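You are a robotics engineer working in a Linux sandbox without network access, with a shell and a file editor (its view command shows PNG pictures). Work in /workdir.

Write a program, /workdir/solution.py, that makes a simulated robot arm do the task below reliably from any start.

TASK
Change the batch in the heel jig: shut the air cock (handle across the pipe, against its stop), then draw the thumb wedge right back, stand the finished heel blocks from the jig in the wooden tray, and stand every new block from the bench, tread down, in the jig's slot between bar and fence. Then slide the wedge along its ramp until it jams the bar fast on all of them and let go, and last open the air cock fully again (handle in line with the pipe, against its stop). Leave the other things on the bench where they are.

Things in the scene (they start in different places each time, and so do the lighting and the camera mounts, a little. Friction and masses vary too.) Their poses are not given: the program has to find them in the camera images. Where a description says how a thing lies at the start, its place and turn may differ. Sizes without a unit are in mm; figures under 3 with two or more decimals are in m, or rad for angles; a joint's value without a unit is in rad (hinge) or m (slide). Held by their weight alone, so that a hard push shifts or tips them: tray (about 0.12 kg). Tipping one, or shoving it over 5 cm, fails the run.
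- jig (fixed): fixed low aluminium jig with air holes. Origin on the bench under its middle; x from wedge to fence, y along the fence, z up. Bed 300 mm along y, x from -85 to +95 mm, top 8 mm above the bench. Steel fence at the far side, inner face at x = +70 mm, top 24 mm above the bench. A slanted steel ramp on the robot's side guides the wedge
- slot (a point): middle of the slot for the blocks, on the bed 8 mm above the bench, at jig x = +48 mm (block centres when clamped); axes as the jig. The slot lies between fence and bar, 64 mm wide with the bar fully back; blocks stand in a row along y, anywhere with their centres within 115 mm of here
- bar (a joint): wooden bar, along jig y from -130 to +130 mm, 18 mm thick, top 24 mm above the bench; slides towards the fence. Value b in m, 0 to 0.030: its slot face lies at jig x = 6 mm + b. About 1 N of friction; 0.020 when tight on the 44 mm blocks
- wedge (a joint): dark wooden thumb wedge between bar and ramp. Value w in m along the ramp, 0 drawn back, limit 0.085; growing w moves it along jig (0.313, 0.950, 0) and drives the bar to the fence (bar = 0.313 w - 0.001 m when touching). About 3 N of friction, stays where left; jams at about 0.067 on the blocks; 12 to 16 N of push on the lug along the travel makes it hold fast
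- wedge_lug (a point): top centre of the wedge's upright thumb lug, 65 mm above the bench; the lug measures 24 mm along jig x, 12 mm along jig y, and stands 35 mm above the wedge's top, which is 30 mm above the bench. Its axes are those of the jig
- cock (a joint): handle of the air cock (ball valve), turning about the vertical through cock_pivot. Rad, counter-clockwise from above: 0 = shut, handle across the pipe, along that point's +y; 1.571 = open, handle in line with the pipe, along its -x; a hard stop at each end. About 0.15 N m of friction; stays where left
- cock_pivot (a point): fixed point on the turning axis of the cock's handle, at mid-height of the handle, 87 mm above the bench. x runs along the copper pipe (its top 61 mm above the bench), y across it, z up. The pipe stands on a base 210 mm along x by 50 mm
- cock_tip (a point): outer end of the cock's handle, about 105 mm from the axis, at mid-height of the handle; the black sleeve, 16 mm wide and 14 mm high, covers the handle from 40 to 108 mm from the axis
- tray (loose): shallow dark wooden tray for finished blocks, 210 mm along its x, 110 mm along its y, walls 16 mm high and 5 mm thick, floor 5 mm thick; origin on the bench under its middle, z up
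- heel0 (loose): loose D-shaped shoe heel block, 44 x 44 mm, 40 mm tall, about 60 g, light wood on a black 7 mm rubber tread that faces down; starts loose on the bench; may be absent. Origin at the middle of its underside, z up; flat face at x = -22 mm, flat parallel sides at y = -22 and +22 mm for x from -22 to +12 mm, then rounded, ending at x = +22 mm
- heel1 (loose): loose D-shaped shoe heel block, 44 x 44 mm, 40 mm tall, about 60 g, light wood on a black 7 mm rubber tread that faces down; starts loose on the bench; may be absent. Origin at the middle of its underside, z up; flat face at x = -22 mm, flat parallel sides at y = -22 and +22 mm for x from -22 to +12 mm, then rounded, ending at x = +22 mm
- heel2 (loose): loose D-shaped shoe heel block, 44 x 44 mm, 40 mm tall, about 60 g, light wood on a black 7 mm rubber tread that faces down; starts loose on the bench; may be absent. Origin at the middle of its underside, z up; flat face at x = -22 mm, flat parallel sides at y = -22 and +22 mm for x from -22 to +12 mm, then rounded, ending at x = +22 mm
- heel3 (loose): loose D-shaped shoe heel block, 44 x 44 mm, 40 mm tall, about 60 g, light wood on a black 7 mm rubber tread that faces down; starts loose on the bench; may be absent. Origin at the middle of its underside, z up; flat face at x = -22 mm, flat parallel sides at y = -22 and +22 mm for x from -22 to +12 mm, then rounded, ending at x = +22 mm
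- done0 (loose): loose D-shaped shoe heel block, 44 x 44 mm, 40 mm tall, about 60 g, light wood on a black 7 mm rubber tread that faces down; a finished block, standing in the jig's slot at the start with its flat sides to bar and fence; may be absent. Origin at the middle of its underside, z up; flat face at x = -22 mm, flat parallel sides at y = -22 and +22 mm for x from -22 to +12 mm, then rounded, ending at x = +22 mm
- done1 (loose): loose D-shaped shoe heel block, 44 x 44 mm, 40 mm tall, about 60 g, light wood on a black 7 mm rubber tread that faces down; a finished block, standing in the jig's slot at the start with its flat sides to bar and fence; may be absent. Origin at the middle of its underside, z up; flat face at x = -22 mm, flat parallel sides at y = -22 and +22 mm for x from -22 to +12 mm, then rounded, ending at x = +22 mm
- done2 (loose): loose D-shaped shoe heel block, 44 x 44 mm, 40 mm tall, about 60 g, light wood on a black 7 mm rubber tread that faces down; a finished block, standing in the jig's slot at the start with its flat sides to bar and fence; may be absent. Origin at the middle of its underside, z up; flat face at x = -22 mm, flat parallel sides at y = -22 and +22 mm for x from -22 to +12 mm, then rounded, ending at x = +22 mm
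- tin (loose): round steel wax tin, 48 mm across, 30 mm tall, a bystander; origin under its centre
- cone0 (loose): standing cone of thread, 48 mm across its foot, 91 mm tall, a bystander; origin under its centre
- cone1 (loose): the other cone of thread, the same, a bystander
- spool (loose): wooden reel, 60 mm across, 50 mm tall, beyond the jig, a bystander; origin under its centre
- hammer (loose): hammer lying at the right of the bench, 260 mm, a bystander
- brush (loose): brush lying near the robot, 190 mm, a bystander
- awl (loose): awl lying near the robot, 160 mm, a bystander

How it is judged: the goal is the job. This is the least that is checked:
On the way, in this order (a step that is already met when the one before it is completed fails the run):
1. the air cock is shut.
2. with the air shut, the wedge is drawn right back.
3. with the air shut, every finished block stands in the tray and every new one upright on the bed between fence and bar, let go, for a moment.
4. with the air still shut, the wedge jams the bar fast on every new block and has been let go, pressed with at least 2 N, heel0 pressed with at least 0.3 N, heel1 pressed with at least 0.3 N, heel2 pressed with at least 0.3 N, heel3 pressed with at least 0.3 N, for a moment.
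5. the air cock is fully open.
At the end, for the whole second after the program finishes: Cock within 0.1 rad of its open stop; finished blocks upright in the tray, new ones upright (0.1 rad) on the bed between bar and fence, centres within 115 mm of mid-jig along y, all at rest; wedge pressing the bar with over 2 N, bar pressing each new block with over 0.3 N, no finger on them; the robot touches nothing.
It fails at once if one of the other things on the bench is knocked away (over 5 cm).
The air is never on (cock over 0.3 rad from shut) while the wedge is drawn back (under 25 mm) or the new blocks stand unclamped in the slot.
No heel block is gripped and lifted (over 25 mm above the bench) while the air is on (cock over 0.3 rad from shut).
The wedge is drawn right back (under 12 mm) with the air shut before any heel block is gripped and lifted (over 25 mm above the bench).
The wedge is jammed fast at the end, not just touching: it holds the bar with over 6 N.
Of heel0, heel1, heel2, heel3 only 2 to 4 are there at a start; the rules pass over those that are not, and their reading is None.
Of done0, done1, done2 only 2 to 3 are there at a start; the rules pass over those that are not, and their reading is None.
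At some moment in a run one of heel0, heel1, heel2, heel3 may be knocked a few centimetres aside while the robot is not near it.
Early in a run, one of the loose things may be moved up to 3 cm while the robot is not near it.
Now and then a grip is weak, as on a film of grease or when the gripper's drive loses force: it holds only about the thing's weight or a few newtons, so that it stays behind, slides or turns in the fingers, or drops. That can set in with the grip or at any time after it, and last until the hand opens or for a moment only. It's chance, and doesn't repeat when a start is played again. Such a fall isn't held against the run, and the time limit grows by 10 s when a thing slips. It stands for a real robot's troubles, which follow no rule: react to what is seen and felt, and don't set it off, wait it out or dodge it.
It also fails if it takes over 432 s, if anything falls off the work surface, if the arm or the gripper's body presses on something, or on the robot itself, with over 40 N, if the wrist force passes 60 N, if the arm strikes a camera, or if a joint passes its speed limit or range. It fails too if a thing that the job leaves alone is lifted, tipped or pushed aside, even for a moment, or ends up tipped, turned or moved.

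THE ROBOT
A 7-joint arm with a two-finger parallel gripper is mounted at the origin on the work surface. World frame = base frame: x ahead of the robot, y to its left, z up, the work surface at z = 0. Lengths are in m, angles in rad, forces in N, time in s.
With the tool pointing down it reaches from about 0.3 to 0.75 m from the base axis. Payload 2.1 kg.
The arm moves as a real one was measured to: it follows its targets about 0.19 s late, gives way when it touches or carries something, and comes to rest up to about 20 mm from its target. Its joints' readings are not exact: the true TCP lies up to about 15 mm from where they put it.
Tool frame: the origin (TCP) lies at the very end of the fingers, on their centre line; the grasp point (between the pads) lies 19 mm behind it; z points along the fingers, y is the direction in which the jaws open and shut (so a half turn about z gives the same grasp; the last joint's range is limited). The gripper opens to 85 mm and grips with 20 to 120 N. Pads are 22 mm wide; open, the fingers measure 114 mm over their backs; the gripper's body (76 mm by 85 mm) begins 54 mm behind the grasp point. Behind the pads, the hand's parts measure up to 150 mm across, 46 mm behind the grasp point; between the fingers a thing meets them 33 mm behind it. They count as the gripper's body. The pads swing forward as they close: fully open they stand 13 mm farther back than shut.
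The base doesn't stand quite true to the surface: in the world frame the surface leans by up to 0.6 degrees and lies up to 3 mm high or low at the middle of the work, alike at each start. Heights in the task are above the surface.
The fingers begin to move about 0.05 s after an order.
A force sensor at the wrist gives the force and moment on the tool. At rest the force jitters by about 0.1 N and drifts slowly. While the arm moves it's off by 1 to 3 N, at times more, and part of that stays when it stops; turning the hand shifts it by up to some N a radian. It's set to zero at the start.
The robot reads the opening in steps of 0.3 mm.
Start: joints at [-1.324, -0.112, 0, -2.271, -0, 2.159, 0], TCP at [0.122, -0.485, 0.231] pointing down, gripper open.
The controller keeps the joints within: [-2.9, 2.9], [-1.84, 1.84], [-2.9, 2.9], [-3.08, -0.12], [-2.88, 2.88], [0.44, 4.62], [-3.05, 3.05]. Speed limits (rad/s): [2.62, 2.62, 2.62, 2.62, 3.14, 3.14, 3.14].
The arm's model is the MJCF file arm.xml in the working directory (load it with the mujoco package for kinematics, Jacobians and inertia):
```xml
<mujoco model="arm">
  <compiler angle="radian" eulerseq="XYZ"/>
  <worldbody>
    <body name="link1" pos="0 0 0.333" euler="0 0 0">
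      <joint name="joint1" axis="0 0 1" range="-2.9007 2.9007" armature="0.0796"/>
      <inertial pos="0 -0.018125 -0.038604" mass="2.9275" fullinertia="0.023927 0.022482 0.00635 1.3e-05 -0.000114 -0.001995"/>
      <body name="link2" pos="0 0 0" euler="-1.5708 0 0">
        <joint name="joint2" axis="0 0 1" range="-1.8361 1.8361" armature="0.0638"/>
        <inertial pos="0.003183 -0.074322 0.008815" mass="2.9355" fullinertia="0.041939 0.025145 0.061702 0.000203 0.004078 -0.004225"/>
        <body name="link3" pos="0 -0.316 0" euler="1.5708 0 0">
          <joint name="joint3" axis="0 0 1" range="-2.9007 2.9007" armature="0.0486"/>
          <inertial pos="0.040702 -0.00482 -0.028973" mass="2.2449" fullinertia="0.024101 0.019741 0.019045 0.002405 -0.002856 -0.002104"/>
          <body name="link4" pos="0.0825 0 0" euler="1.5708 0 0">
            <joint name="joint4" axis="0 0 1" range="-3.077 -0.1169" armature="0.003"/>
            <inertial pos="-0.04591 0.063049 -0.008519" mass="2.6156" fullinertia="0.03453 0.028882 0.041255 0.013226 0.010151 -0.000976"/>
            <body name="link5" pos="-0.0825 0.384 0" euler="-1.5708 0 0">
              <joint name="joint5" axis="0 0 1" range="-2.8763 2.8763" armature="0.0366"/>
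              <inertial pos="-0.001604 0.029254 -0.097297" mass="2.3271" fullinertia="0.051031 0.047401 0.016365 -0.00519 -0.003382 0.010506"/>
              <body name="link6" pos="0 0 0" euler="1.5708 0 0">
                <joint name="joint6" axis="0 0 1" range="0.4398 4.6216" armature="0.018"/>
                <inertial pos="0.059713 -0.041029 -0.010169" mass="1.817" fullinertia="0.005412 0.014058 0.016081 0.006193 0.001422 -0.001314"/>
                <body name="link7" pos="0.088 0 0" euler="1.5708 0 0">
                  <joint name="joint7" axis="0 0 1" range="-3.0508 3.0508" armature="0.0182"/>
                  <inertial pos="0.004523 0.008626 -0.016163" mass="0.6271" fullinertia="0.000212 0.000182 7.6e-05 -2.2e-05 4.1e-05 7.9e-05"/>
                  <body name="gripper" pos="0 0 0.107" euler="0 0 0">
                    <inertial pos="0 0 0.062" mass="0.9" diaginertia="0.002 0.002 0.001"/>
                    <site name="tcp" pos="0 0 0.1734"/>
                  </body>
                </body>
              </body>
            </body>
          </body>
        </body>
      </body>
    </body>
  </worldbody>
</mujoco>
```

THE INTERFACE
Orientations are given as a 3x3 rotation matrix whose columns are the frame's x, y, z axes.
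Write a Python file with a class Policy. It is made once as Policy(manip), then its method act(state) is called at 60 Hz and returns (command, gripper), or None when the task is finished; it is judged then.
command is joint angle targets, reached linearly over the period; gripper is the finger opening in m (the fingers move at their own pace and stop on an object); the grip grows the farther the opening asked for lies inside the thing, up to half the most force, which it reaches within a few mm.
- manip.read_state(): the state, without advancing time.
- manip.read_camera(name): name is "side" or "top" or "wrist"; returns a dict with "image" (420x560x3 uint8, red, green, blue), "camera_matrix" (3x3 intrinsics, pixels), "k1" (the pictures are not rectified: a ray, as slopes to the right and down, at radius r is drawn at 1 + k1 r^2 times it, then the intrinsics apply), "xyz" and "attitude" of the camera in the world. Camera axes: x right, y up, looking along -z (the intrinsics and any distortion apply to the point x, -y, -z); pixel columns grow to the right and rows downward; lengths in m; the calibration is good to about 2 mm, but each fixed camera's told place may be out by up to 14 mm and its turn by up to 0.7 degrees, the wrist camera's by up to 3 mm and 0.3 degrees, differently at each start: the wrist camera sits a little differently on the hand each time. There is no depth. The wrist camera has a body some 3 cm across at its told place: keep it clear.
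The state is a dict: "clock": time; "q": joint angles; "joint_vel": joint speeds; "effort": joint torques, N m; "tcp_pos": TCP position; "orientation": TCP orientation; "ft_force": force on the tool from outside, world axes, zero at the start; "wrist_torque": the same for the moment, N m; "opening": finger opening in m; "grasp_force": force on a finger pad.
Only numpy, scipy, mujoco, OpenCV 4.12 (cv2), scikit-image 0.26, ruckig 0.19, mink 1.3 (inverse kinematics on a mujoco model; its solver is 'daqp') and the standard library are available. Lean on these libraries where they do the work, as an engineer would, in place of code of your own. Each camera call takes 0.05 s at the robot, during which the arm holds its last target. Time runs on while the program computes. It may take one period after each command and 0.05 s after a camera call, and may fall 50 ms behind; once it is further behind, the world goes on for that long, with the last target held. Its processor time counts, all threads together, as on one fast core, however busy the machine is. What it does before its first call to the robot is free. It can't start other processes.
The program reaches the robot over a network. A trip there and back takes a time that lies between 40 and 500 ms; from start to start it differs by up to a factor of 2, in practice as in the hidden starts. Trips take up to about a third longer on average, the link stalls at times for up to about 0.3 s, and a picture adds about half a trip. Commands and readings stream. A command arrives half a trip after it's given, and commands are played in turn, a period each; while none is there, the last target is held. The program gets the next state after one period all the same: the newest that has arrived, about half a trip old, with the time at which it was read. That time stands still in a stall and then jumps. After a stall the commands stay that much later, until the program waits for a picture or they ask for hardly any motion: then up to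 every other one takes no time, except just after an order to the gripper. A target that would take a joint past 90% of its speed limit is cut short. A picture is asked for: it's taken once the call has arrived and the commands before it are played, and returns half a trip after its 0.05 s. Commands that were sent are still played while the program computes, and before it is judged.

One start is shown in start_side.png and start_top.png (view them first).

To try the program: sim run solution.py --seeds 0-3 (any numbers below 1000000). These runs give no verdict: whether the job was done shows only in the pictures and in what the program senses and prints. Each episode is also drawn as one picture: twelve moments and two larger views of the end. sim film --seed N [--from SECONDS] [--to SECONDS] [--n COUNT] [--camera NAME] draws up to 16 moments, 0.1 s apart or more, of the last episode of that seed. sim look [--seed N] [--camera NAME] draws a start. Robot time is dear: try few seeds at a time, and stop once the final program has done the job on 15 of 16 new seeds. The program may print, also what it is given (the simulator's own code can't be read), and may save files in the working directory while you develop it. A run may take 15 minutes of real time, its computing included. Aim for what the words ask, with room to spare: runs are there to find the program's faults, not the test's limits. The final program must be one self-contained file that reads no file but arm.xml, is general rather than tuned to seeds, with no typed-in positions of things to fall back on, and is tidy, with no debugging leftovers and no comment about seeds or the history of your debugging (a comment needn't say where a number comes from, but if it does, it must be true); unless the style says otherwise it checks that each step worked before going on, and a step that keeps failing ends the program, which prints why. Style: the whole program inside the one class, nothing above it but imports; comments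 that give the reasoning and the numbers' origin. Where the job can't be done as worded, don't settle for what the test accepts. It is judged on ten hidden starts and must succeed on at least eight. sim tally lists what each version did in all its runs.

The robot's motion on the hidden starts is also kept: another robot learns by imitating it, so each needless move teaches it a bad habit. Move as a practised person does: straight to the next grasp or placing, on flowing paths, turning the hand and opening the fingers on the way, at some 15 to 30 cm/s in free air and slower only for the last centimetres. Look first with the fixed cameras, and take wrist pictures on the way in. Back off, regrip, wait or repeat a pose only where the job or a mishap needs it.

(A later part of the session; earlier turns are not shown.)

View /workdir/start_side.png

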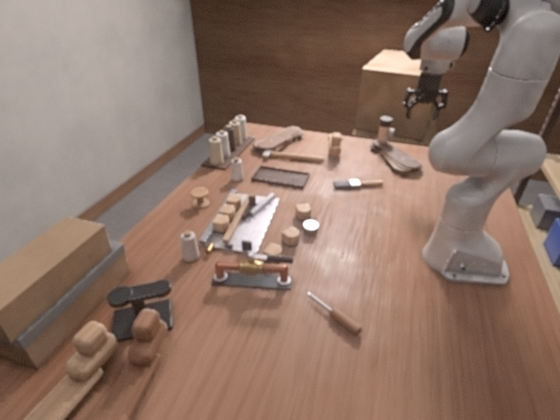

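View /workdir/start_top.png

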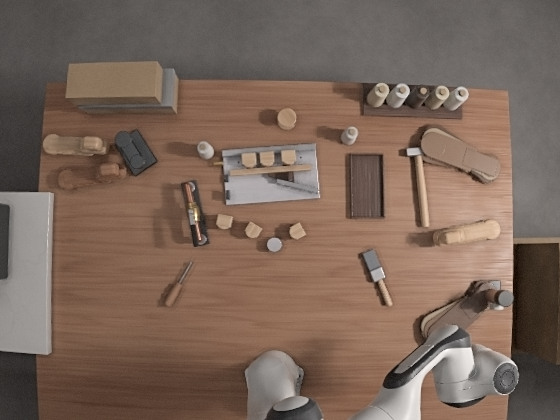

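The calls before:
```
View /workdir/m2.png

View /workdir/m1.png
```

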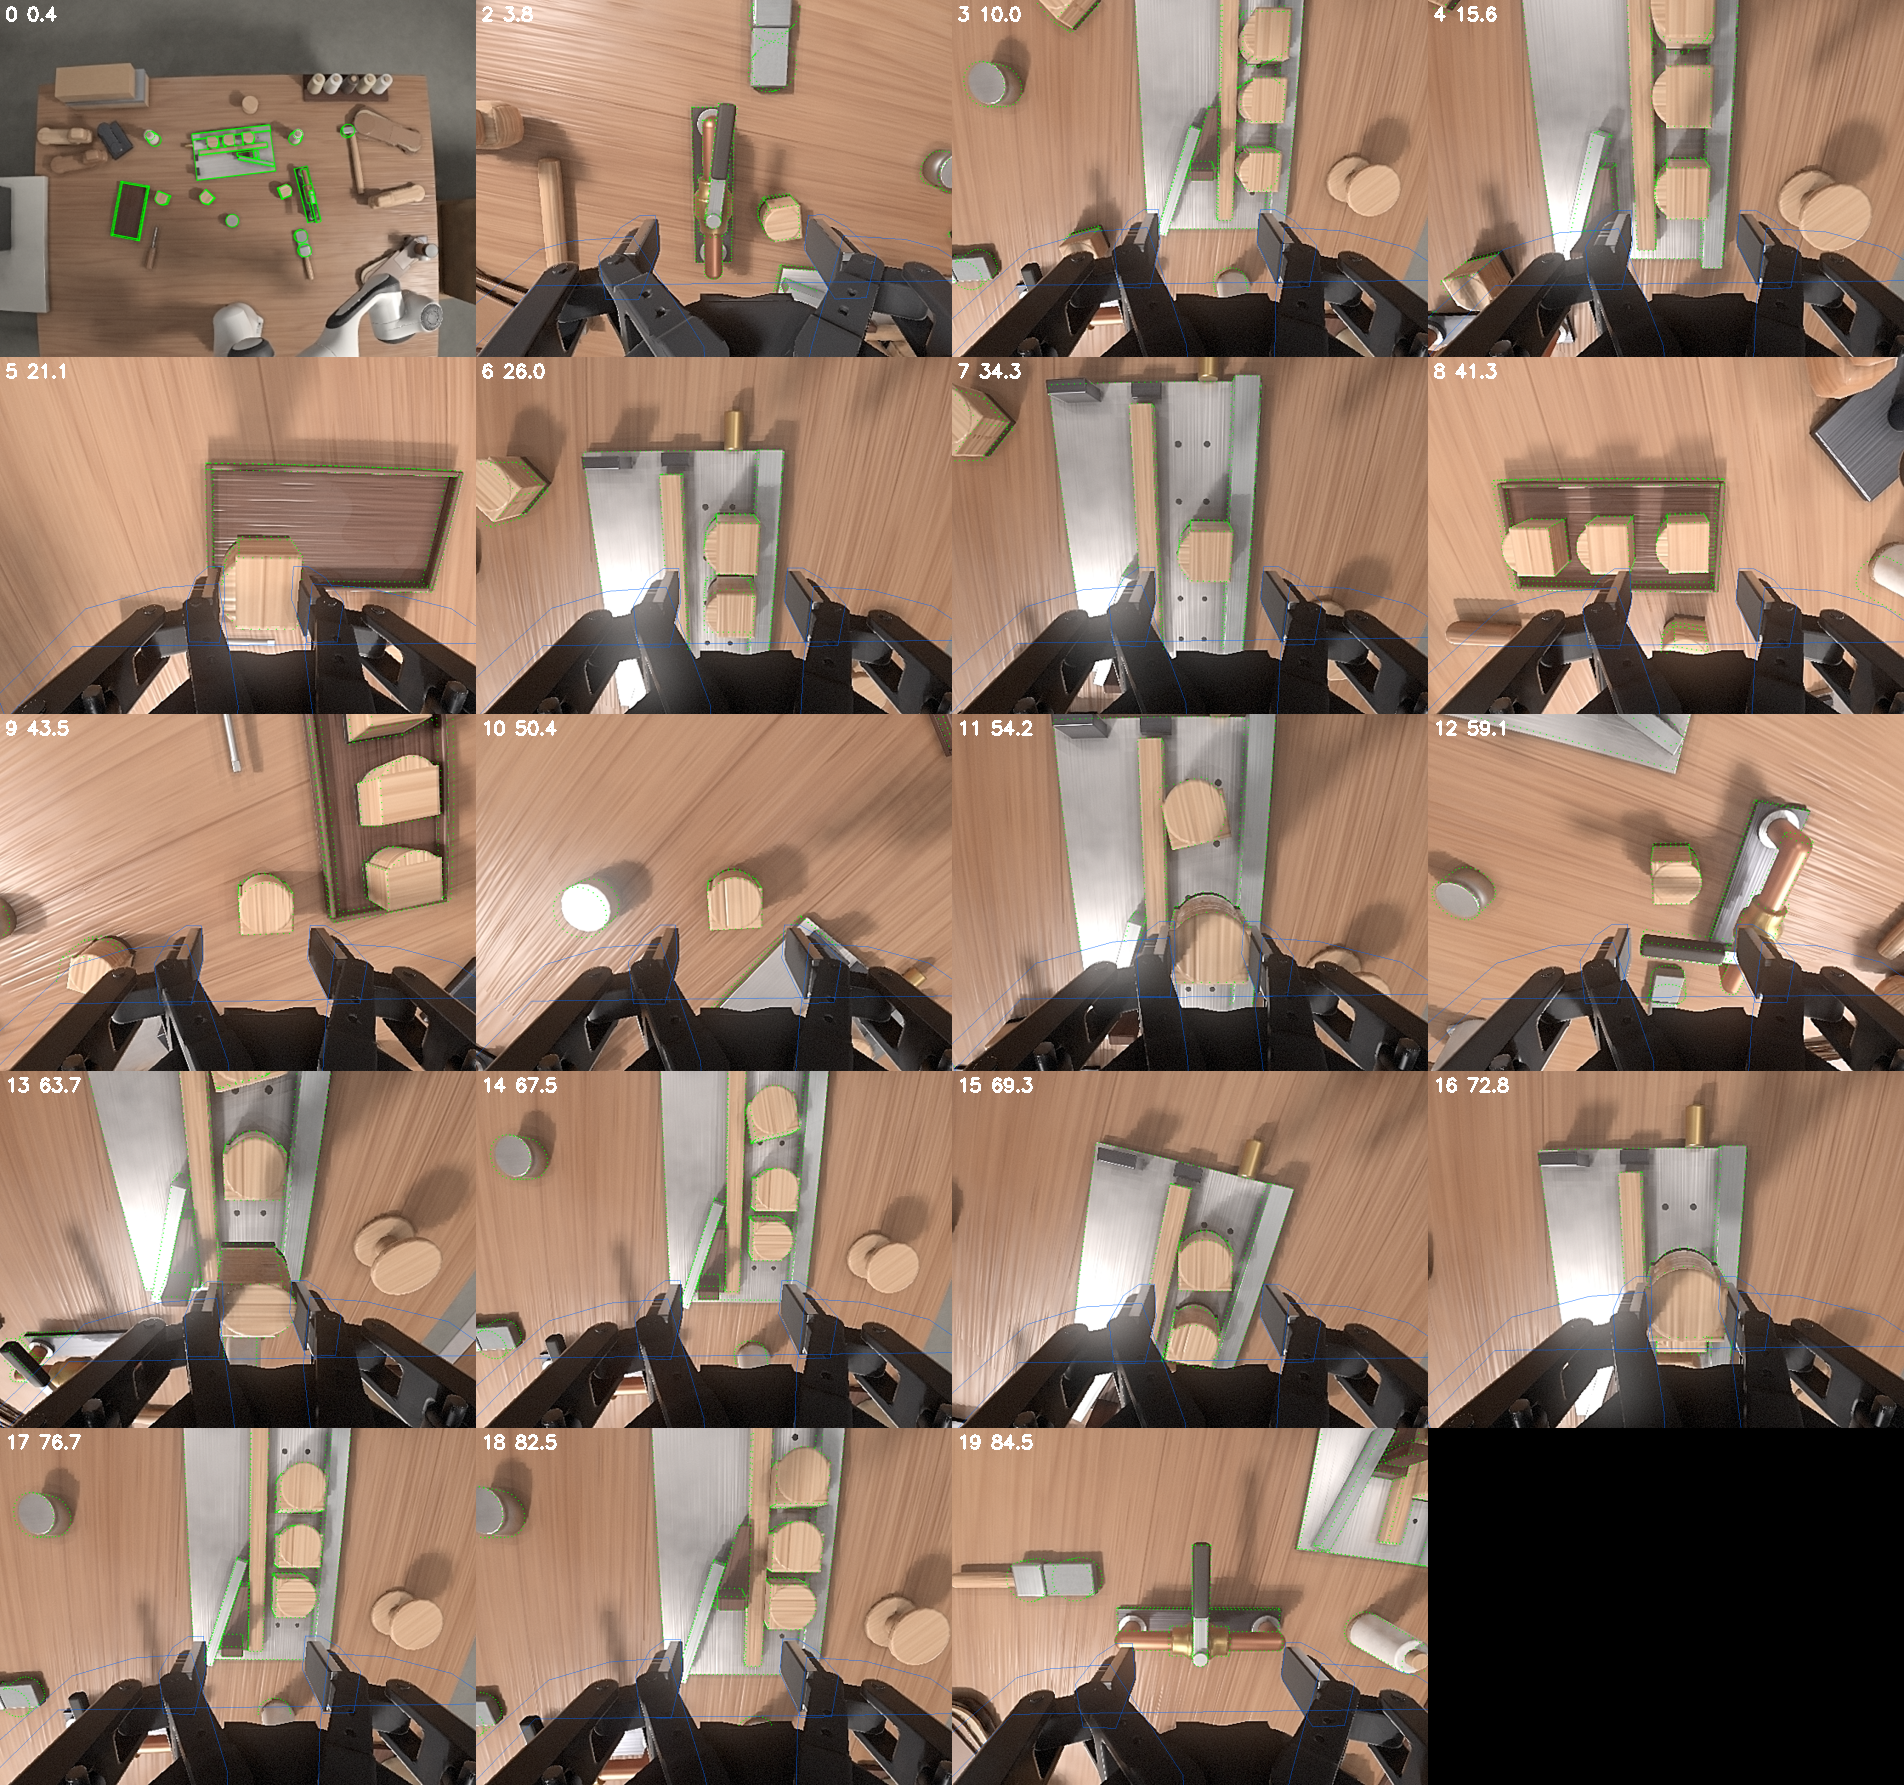

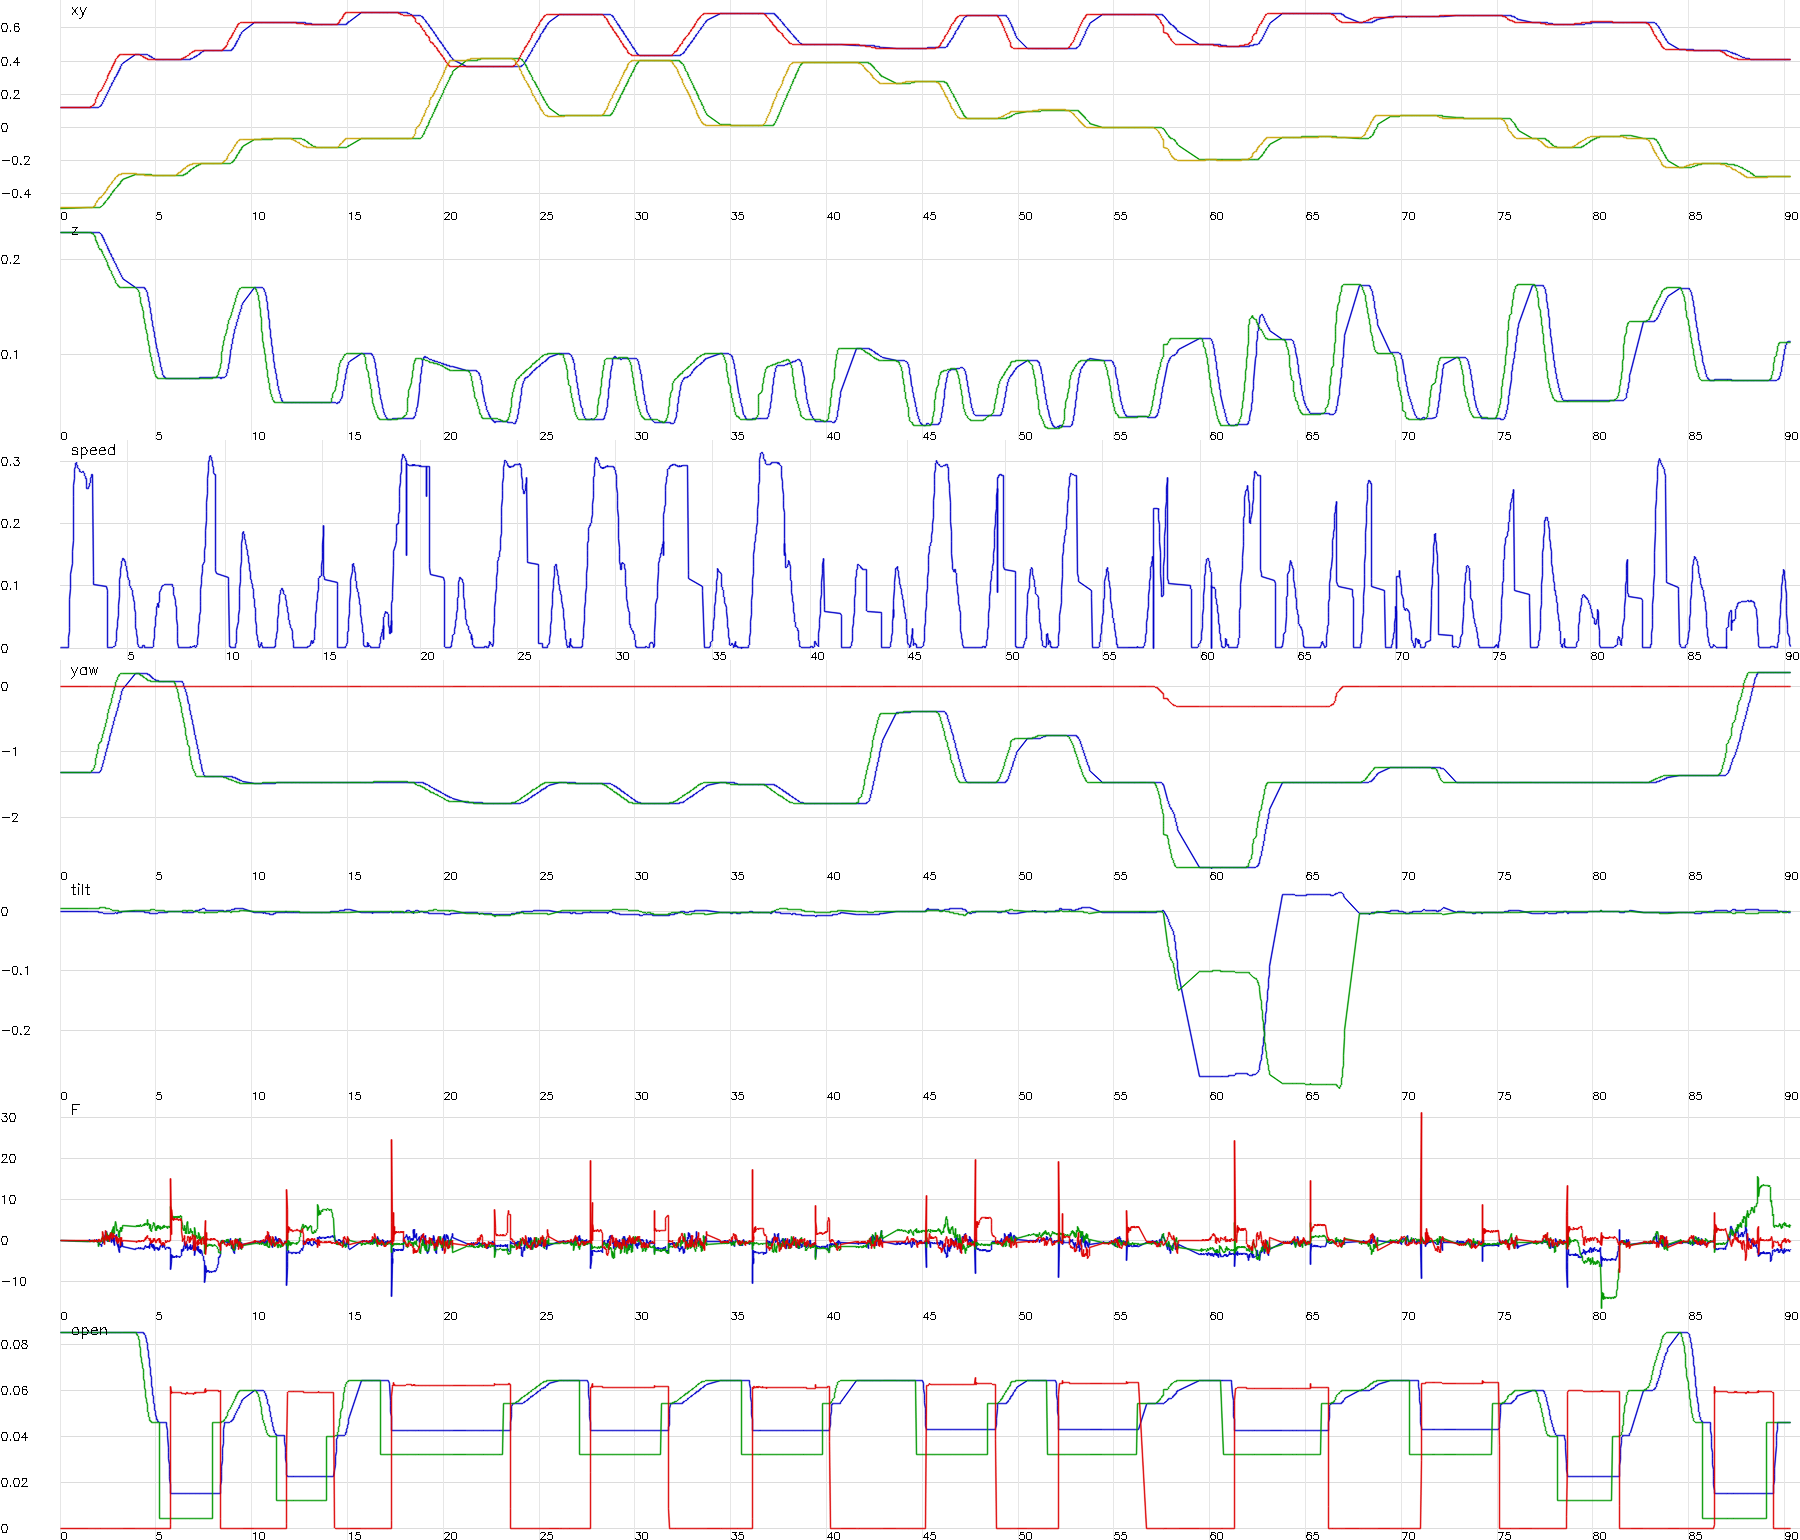

